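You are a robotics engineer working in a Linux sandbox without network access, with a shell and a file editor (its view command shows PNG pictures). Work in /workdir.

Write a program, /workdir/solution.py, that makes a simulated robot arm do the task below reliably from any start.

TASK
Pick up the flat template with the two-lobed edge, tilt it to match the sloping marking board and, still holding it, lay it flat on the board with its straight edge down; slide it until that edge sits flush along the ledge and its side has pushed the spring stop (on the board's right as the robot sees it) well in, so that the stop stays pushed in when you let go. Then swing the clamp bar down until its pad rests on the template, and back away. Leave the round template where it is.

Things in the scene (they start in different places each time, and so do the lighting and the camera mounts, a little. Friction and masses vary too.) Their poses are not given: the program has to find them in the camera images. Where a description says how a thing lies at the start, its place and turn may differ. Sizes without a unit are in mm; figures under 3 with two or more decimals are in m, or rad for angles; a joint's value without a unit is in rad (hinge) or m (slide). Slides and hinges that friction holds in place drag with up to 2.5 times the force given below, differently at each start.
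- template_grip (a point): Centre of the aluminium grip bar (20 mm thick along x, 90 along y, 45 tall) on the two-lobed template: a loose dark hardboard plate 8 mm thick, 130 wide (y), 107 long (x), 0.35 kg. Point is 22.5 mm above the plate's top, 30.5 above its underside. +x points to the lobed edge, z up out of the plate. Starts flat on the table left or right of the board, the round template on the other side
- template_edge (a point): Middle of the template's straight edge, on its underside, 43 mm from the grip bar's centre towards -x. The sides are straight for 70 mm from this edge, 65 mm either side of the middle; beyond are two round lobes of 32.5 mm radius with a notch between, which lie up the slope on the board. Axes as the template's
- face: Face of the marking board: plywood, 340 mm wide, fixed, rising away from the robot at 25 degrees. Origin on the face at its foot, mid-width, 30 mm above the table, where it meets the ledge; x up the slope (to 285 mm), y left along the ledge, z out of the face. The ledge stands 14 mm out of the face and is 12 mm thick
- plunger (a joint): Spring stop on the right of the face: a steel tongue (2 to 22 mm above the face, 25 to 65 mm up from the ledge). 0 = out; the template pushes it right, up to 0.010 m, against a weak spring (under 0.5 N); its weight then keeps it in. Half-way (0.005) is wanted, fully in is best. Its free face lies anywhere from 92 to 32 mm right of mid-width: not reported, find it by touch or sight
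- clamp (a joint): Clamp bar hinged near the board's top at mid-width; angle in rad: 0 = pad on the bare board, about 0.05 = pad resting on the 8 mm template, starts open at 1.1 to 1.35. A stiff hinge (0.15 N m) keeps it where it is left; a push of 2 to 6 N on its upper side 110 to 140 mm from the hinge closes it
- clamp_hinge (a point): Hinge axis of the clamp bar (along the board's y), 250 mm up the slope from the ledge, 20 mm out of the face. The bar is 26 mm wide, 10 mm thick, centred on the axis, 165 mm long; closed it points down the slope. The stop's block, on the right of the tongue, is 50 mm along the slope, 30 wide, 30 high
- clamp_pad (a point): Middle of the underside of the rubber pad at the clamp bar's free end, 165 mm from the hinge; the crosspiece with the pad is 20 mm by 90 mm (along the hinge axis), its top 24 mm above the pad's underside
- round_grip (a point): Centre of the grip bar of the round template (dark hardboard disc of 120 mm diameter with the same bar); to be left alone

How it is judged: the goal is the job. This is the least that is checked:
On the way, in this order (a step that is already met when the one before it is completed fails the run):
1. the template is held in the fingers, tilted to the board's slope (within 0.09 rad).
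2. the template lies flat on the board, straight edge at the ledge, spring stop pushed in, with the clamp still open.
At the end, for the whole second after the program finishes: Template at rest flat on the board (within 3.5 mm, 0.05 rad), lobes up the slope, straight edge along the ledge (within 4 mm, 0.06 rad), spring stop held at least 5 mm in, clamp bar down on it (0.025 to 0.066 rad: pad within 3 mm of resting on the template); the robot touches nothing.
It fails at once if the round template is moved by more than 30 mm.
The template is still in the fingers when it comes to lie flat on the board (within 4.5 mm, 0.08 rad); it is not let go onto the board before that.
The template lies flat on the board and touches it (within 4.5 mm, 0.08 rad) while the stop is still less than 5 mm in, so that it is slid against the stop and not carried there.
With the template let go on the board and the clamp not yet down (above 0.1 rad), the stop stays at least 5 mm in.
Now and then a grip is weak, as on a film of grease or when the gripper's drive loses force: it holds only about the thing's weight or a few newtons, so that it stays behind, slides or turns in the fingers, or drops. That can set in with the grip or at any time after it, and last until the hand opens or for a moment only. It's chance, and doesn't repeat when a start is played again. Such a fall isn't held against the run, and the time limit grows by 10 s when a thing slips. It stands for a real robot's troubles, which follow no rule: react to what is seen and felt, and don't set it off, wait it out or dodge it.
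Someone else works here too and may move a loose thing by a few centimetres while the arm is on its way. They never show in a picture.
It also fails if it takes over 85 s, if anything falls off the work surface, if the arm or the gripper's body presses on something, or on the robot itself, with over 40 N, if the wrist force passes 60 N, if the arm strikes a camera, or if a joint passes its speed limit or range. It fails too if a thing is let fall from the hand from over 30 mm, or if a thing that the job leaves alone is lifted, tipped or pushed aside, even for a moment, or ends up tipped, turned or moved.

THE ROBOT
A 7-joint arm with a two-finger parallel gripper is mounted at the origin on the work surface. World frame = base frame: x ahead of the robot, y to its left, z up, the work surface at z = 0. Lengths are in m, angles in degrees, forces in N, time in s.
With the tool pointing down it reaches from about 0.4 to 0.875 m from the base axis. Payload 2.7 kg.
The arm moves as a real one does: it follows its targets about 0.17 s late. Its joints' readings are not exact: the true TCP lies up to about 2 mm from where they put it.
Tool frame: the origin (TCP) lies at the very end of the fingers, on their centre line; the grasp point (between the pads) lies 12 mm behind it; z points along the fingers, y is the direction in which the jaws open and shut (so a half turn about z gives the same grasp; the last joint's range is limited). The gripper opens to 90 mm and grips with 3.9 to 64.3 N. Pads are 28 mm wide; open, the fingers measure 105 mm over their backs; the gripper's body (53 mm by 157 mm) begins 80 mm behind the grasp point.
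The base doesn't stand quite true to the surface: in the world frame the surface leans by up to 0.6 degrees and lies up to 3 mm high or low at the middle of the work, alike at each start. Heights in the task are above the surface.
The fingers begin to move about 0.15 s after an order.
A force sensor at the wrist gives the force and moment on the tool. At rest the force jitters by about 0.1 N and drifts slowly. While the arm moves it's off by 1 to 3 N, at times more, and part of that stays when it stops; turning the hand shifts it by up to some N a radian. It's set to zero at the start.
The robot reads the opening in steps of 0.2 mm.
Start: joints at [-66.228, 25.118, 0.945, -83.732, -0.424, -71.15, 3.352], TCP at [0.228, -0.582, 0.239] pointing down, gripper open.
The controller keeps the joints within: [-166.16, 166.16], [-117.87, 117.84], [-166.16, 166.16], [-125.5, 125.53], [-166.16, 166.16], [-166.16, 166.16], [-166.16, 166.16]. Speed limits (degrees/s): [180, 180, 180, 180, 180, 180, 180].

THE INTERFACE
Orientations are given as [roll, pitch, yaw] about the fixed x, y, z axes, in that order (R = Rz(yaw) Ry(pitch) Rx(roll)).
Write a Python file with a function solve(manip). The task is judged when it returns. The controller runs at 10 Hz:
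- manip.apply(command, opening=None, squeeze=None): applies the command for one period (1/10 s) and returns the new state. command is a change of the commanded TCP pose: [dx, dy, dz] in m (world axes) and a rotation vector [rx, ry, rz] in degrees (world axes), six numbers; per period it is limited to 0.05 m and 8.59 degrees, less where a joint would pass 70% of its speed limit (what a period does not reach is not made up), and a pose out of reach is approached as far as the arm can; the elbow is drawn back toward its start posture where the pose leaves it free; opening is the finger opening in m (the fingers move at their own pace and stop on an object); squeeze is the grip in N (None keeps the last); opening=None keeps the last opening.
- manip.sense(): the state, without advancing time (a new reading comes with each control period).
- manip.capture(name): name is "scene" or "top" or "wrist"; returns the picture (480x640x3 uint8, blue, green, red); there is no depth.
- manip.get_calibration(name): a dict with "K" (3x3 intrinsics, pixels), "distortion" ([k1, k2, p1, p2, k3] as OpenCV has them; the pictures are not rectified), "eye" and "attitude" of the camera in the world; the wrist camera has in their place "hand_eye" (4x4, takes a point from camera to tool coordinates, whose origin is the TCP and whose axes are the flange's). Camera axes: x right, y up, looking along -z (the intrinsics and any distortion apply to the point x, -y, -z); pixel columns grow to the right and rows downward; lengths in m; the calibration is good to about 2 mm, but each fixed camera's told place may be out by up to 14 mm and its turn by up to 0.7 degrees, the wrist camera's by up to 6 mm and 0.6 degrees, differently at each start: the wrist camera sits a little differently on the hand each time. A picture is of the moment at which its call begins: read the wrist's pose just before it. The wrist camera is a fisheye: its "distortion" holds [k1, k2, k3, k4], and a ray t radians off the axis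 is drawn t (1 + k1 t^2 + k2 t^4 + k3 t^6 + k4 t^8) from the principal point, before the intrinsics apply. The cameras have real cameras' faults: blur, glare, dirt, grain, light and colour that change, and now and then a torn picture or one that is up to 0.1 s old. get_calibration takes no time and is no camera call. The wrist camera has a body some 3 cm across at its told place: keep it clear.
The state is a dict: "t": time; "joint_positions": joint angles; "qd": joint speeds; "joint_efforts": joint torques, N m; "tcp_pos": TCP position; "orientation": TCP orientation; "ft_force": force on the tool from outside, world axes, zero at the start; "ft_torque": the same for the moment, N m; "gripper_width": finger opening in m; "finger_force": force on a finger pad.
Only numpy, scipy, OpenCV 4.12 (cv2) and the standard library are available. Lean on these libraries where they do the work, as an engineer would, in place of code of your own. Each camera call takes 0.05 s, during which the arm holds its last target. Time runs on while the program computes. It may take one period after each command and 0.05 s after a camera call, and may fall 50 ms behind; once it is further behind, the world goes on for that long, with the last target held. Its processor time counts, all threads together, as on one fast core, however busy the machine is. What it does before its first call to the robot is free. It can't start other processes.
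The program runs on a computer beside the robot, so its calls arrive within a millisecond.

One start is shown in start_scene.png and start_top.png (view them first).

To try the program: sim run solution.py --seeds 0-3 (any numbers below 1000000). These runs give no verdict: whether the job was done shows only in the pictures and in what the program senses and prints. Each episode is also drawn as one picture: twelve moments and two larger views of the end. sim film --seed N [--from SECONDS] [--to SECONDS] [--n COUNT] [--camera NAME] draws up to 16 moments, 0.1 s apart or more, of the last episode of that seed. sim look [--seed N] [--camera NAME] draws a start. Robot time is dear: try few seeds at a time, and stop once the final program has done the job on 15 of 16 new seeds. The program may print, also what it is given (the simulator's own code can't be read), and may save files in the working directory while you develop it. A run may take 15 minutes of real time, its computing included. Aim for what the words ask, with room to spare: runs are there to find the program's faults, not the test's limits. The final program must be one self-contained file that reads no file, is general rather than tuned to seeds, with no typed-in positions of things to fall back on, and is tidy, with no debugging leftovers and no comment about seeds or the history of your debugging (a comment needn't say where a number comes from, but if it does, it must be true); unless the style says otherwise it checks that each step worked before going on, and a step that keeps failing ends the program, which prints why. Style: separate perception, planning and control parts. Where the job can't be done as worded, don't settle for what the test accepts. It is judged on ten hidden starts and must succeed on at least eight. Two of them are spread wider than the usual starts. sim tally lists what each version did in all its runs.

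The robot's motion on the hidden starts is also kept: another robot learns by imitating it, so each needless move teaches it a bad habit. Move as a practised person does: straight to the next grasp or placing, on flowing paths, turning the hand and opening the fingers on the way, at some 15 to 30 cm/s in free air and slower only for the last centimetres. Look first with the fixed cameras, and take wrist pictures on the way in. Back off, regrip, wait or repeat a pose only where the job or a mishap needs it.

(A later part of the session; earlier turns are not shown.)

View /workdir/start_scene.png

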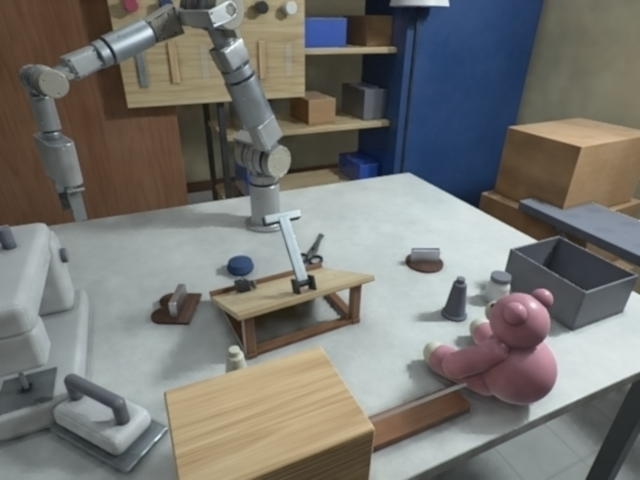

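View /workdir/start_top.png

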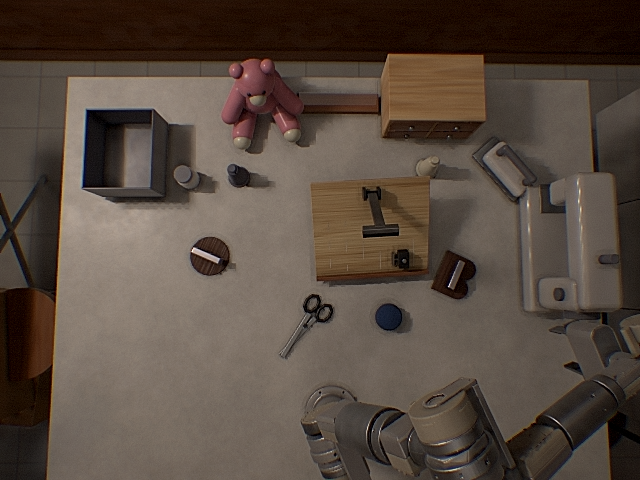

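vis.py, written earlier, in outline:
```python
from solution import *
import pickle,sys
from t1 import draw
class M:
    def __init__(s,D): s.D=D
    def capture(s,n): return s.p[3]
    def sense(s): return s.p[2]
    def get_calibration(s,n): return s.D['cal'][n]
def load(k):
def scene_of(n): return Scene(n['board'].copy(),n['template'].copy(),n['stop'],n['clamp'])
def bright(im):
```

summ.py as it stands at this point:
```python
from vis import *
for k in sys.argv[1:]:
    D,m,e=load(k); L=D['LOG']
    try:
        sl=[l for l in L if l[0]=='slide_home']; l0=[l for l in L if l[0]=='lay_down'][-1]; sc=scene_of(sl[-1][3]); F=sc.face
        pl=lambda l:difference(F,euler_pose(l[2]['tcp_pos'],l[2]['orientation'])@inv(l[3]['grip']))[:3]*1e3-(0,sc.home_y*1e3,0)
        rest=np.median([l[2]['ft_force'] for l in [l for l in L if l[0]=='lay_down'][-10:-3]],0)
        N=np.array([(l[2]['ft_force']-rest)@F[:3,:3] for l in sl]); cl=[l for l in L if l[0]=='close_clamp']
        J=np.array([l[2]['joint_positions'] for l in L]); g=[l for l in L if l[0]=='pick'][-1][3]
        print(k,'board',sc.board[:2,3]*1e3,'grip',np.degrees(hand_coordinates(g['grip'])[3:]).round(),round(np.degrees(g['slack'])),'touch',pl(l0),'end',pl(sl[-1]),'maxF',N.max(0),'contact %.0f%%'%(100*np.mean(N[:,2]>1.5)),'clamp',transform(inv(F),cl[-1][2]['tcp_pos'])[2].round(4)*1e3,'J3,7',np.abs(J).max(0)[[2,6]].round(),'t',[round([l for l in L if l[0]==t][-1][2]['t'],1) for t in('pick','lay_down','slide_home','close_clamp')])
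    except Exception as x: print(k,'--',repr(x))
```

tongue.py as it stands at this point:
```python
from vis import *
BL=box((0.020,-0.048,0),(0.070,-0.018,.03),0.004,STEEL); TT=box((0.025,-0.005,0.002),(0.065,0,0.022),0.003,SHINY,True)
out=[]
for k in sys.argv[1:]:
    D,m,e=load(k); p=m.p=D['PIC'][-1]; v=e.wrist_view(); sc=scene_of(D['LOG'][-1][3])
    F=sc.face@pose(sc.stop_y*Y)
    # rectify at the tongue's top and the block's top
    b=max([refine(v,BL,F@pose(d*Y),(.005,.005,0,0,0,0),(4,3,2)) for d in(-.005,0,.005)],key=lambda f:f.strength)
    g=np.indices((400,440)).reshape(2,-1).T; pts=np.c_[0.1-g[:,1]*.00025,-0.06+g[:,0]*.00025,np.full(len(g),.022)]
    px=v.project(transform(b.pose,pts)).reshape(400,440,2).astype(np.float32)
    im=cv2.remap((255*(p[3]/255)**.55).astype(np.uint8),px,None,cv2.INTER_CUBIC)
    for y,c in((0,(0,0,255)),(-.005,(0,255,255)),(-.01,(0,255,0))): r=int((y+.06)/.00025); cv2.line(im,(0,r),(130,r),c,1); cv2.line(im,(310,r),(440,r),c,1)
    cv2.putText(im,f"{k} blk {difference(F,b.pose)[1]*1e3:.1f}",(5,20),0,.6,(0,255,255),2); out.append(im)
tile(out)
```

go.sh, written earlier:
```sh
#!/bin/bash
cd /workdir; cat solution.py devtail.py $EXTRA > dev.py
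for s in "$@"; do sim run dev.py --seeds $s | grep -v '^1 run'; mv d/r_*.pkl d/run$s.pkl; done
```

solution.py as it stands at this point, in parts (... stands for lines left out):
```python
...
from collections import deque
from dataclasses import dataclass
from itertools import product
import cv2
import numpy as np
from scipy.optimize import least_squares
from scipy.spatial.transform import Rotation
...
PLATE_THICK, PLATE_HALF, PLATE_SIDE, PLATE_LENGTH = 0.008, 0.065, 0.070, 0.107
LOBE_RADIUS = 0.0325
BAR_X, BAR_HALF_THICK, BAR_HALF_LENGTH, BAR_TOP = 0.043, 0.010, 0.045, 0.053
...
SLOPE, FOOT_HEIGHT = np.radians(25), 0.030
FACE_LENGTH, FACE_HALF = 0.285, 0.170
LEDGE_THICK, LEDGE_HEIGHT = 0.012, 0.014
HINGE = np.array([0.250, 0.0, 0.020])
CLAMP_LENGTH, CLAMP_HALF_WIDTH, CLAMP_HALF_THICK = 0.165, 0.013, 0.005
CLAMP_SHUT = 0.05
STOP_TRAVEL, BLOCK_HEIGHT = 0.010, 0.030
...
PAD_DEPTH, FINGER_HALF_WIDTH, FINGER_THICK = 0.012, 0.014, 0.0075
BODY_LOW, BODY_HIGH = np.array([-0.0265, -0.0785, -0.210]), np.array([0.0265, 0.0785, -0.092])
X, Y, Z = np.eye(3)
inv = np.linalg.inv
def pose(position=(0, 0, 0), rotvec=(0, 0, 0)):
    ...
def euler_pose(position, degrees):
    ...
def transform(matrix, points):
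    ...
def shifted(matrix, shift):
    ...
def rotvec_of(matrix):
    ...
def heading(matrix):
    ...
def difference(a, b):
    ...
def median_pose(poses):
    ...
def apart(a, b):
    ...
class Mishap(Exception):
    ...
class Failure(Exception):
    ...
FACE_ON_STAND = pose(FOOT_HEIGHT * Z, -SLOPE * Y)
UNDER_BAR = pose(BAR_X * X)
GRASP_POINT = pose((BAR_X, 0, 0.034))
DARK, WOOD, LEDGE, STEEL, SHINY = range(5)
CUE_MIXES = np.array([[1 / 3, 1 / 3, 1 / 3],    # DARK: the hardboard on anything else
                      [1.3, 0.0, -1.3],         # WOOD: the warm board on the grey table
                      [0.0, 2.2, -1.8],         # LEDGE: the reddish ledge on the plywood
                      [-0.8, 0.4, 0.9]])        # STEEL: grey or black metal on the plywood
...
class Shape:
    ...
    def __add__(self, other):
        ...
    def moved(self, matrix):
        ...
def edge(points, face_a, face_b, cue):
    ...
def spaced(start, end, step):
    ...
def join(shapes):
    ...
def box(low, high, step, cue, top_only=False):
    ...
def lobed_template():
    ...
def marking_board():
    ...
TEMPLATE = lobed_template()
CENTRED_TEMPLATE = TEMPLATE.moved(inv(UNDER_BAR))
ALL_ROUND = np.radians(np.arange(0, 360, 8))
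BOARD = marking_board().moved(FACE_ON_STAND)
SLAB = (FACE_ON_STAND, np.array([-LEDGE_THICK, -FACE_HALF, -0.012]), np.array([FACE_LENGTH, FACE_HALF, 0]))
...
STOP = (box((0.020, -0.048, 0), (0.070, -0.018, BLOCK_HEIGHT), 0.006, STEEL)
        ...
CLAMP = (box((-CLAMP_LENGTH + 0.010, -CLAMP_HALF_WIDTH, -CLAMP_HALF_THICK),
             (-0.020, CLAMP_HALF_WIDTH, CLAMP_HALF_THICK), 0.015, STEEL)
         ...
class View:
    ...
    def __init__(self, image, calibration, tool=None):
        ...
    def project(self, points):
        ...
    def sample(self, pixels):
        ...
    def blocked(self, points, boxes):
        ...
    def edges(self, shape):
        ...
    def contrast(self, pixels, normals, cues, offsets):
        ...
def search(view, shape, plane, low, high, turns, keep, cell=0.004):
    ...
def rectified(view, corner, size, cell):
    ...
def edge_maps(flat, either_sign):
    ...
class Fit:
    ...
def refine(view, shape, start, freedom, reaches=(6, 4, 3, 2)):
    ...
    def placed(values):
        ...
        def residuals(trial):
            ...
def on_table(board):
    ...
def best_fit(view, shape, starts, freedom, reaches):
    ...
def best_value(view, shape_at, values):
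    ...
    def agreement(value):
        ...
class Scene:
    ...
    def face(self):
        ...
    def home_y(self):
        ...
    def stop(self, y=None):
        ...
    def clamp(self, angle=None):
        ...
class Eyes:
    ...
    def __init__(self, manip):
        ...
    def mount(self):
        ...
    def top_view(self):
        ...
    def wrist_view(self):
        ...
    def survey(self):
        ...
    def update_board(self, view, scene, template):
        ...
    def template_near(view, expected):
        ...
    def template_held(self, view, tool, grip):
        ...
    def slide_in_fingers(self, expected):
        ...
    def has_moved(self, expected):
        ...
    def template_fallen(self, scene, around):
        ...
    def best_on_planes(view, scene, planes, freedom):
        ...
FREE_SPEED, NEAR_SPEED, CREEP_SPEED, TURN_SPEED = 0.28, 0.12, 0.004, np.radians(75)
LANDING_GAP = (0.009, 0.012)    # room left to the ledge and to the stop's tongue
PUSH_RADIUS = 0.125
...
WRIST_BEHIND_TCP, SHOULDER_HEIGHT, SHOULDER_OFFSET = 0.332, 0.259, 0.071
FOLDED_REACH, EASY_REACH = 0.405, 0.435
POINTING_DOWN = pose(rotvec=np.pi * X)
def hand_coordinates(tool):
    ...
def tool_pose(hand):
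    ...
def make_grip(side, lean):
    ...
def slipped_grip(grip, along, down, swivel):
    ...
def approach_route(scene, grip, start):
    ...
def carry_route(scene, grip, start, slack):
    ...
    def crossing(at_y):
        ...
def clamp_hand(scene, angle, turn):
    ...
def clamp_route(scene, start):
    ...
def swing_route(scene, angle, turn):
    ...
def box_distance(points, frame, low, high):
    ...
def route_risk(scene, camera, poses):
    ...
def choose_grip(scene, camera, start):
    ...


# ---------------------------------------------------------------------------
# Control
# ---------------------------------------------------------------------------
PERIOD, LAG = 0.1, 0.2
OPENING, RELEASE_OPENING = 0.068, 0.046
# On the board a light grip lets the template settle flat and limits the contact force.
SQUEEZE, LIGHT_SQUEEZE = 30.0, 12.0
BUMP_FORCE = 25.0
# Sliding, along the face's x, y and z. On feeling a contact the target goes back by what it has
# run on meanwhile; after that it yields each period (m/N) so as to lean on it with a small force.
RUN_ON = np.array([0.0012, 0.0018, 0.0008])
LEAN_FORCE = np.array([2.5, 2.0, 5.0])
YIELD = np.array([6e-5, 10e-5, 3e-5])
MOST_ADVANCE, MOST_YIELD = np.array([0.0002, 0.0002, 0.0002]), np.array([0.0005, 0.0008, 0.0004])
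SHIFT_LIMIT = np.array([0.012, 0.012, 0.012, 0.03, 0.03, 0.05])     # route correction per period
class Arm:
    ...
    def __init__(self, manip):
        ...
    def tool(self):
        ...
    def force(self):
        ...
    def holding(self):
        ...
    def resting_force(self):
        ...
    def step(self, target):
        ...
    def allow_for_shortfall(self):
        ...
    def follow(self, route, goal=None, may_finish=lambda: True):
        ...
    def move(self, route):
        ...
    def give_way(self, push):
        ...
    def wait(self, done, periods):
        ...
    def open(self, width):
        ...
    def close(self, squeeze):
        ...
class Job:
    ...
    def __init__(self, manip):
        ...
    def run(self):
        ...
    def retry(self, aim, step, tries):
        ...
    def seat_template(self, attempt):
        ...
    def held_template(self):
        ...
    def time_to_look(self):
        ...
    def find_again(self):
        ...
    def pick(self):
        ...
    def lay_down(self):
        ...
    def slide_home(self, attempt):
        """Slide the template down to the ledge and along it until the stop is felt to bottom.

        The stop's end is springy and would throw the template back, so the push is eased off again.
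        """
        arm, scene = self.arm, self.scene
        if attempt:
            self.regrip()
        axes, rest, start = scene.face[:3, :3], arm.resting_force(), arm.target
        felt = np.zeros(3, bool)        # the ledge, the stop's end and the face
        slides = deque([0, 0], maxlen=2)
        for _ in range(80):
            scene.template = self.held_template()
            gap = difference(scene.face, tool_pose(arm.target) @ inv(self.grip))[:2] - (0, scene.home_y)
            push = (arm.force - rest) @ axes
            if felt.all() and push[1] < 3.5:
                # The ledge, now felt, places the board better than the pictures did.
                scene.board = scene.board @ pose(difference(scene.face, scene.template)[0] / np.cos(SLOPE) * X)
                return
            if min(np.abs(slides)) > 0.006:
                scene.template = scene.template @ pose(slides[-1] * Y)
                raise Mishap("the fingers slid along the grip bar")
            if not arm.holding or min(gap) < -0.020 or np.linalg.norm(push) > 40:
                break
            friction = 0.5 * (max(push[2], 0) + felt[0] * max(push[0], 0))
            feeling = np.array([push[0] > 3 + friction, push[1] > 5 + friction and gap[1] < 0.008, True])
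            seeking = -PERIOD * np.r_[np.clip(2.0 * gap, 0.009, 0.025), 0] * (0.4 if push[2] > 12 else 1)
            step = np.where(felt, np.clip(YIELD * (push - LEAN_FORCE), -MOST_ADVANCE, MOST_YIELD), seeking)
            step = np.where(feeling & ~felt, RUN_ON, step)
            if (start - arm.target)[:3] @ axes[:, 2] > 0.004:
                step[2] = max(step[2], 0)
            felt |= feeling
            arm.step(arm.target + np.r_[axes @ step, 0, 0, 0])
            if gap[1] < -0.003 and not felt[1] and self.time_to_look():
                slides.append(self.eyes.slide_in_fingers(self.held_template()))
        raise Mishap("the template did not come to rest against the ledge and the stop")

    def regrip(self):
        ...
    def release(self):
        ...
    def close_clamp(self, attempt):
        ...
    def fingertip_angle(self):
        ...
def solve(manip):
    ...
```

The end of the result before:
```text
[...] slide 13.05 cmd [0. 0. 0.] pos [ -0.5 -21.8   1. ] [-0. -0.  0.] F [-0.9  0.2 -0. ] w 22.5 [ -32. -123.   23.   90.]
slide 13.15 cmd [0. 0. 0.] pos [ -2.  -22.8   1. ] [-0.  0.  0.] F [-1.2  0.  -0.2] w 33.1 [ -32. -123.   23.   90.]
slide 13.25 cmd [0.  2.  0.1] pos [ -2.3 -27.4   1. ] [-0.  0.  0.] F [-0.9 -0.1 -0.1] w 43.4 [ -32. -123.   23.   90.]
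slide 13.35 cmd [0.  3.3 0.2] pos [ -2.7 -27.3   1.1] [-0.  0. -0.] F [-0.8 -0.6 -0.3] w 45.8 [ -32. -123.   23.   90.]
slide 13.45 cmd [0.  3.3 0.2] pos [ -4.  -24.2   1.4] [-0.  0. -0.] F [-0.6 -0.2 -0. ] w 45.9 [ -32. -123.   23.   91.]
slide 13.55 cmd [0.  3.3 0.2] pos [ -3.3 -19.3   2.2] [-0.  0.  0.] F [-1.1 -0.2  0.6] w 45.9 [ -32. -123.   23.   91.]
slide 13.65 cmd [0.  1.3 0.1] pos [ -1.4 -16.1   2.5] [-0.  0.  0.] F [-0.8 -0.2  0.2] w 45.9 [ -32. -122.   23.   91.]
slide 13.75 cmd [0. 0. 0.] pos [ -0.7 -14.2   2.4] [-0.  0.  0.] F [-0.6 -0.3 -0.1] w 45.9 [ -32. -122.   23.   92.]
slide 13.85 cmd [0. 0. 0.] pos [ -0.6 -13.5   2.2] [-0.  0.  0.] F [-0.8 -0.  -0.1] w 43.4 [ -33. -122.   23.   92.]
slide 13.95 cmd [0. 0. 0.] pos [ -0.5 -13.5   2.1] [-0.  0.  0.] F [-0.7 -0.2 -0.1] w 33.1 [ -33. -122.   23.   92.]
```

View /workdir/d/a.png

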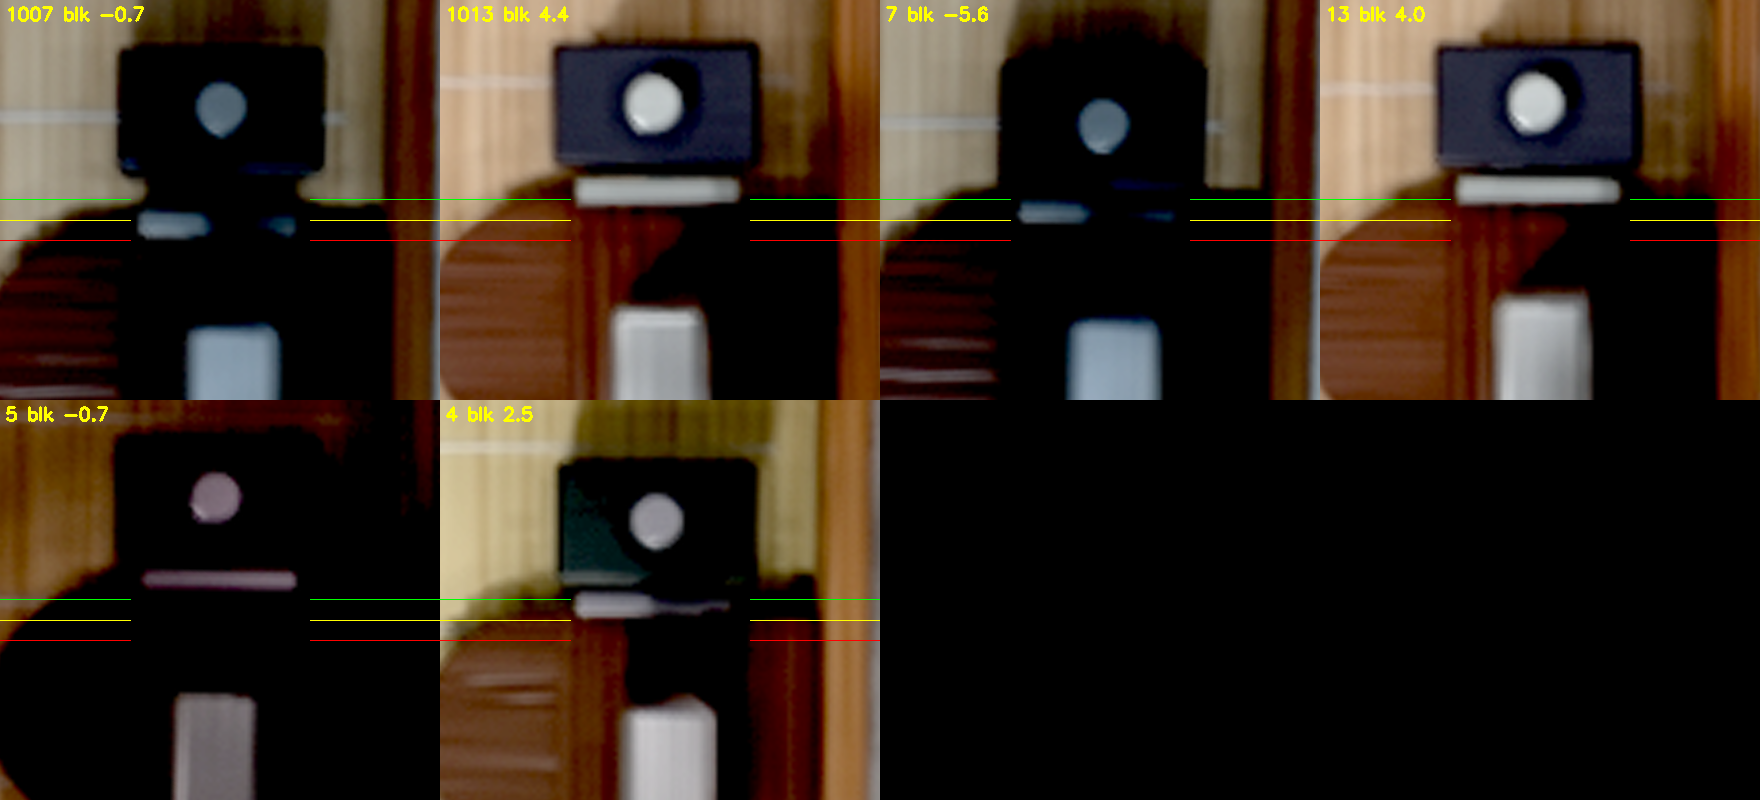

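```bash
cd /workdir; python3 - <<'E'
s=open('solution.py').read()
def rep(a,b):
    global s
    assert a in s,a
    s=s.replace(a,b)
rep("""# On the board a light grip lets the template settle flat and limits the contact force.
SQUEEZE, LIGHT_SQUEEZE = 30.0, 12.0""","""# At touch-down a light grip lets the template settle flat and limits the contact force.
SQUEEZE, SLIDING_SQUEEZE, LIGHT_SQUEEZE = 30.0, 22.0, 12.0""")
rep("""            felt |= feeling
""","""            felt |= feeling
            if gap[1] < 0.008 and push[2] < 10:
                arm.squeeze = SLIDING_SQUEEZE
""")
rep("push[1] < 3.5:","push[1] < 4:")
open('solution.py','w').write(s)
E
cat > look_end.py <<'E'

_run=Job.run
def run(self):
    _run(self)
    F=self.scene.face; T=self.arm.tool; cam=transform(inv(F),transform(T,self.eyes.mount[:3,3]))
    self.arm.move([(shifted(T,(self.scene.stop_y-0.02-cam[1])*F[:3,1]-0.04*F[:3,2]-0.02*F[:3,0]),.2)]); self.arm.wait(lambda:False,3)
    del self.arm.manip.PIC[54:]; self.eyes.wrist_view()
Job.run=run
E
cat > tongue.py <<'E'
from vis import *
out=[]
def panel(k,D,m,e,p,lab):
    m.p=p; v=e.wrist_view(); sc=scene_of(D['LOG'][-1][3]); F=sc.face@pose(sc.stop_y*Y)
    def rect(z,F):
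        g=np.indices((320,480)).reshape(2,-1).T; pts=np.c_[0.1-g[:,1]*.00025,-0.06+g[:,0]*.00025,np.full(len(g),z)]
        return cv2.remap((255*(p[3]/255)**.55).astype(np.uint8),v.project(transform(F,pts)).reshape(320,480,2).astype(np.float32),None,cv2.INTER_CUBIC)
    a=rect(.034,F)[...,0].astype(np.float32); r=cv2.GaussianBlur(a,(0,0),12)-cv2.GaussianBlur(a,(0,0),26); r=r[60:150,170:270]; i,j=np.unravel_index(r.argmax(),r.shape)
    dy=-.06+(i+60)*.00025+.033; im=rect(.022,F@pose(dy*Y))
    for y,c in((0,(0,0,255)),(-.005,(0,255,255)),(-.01,(0,255,0))): r=int((y+.06)/.00025); cv2.line(im,(0,r),(130,r),c,1); cv2.line(im,(310,r),(480,r),c,1)
    cv2.putText(im,f"{k} {lab} {dy*1e3:.0f}",(5,20),0,.6,(0,255,255),2); out.append(im)
for k in sys.argv[1:]:
    D,m,e=load(k.rstrip('o'))
    panel(k,D,m,e,[p for p in D['PIC'] if p[0]=='lay_down'][-1] if k[-1]=='o' else D['PIC'][-1],'')
tile(out)
E
EXTRA=look_end.py ./go.sh 5 11 14 16 17 18 19; python3 summ.py 5 11 14 16 17 18 19; python3 tongue.py 13o 5 11 14 16 17 18 19
```

View /workdir/d/a.png

```text
seed 5: ran (29.82 s, 2.52 s of it while the program computed)
  peaks (forces smoothed over 0.04 s; joint_speed as a share of its limit): {'wrist_N': 11.98, 'joint_speed': 0.5}
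  printed:
    4.2 s: the wrist camera does not show the template where it was
    8.3 s: the fingers did not close on the grip bar
seed 5 drawn, picture: /workdir/pics/film_44_5.png
seed 11: ran (21.54 s, 0.24 s of it while the program computed)
  peaks (forces smoothed over 0.04 s; joint_speed as a share of its limit): {'wrist_N': 13.31, 'joint_speed': 0.48}
seed 11 drawn, picture: /workdir/pics/film_45_11.png
seed 14: ran (22.41 s, 0.26 s of it while the program computed)
  peaks (forces smoothed over 0.04 s; joint_speed as a share of its limit): {'wrist_N': 16.8, 'joint_speed': 0.39}
seed 14 drawn, picture: /workdir/pics/film_46_14.png
seed 16: ran (25.12 s, 0.33 s of it while the program computed)
  peaks (forces smoothed over 0.04 s; joint_speed as a share of its limit): {'wrist_N': 21.72, 'joint_speed': 0.51}; upsets: ['template was moved 20 mm at 3.7 s']
seed 16 drawn, picture: /workdir/pics/film_47_16.png
seed 17: ran (21.66 s, 0.31 s of it while the program computed)
  peaks (forces smoothed over 0.04 s; joint_speed as a share of its limit): {'wrist_N': 17.49, 'joint_speed': 0.48}
seed 17 drawn, picture: /workdir/pics/film_48_17.png
seed 18: ran (22.52 s, 0.33 s of it while the program computed)
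  peaks (forces smoothed over 0.04 s; joint_speed as a share of its limit): {'wrist_N': 22.5, 'joint_speed': 0.54}; upsets: ['template was moved 35 mm at 3.8 s']
seed 18 drawn, picture: /workdir/pics/film_49_18.png
seed 19: ran (24.34 s, 0.34 s of it while the program computed)
  peaks (forces smoothed over 0.04 s; joint_speed as a share of its limit): {'wrist_N': 34.35, 'joint_speed': 0.48}
seed 19 drawn, picture: /workdir/pics/film_50_19.png
5 board [498.7 125.3] grip [ -0.   0. -90.] 0 touch [13.4 22.8  4.3] end [-6.2 -3.2  4.3] maxF [10.1  9.7  7.2] contact 67% clamp 37.8 J3,7 [ 44. 105.] t [13.7, 18.5, 21.3, 26.8]
11 board [479.8  36.4] grip [-0. -0. 90.] 0 touch [ 8.8 22.4  4. ] end [-1.9  1.2  3. ] maxF [ 9.8 10.8  7.7] contact 83% clamp 36.7 J3,7 [ 44. 137.] t [5.6, 11.2, 13.6, 18.0]
14 board [ 465.3 -128.3] grip [ -0.   0. -90.] 0 touch [ 8.  21.1  0.3] end [0.6 1.7 0.7] maxF [15.9 14.  17.2] contact 81% clamp 35.8 J3,7 [30. 74.] t [4.0, 10.2, 14.5, 19.4]
16 board [438.1  -9.1] grip [ 10.   0. -90.] 10 touch [ 9.  21.1  2.4] end [ 0.3 -0.4  2.5] maxF [11.1 12.  21.7] contact 69% clamp 35.1 J3,7 [ 68. 102.] t [6.1, 12.5, 16.7, 22.0]
17 board [488.5  11.3] grip [-0. -0. 90.] 0 touch [ 9.4 22.8  3.2] end [ 0.5 -0.3  4. ] maxF [11.1 13.5 18. ] contact 43% clamp 35.1 J3,7 [ 40. 114.] t [5.7, 11.3, 13.6, 18.0]
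18 board [430.9 -46.4] grip [ -0.   0. -90.] 10 touch [ 8.3 23.1  1.3] end [3.1 0.1 0.8] maxF [ 9.8  9.2 24.9] contact 19% clamp 34.2 J3,7 [ 80. 122.] t [6.0, 11.9, 14.5, 19.5]
19 board [499.8  75.6] grip [-0. -0. 90.] 0 touch [35.8 24.9  2.6] end [ -1.6 -12.5   2.9] maxF [11.1 13.2 35.4] contact 81% clamp 35.9 J3,7 [ 26. 109.] t [6.2, 10.8, 15.3, 20.8]
```

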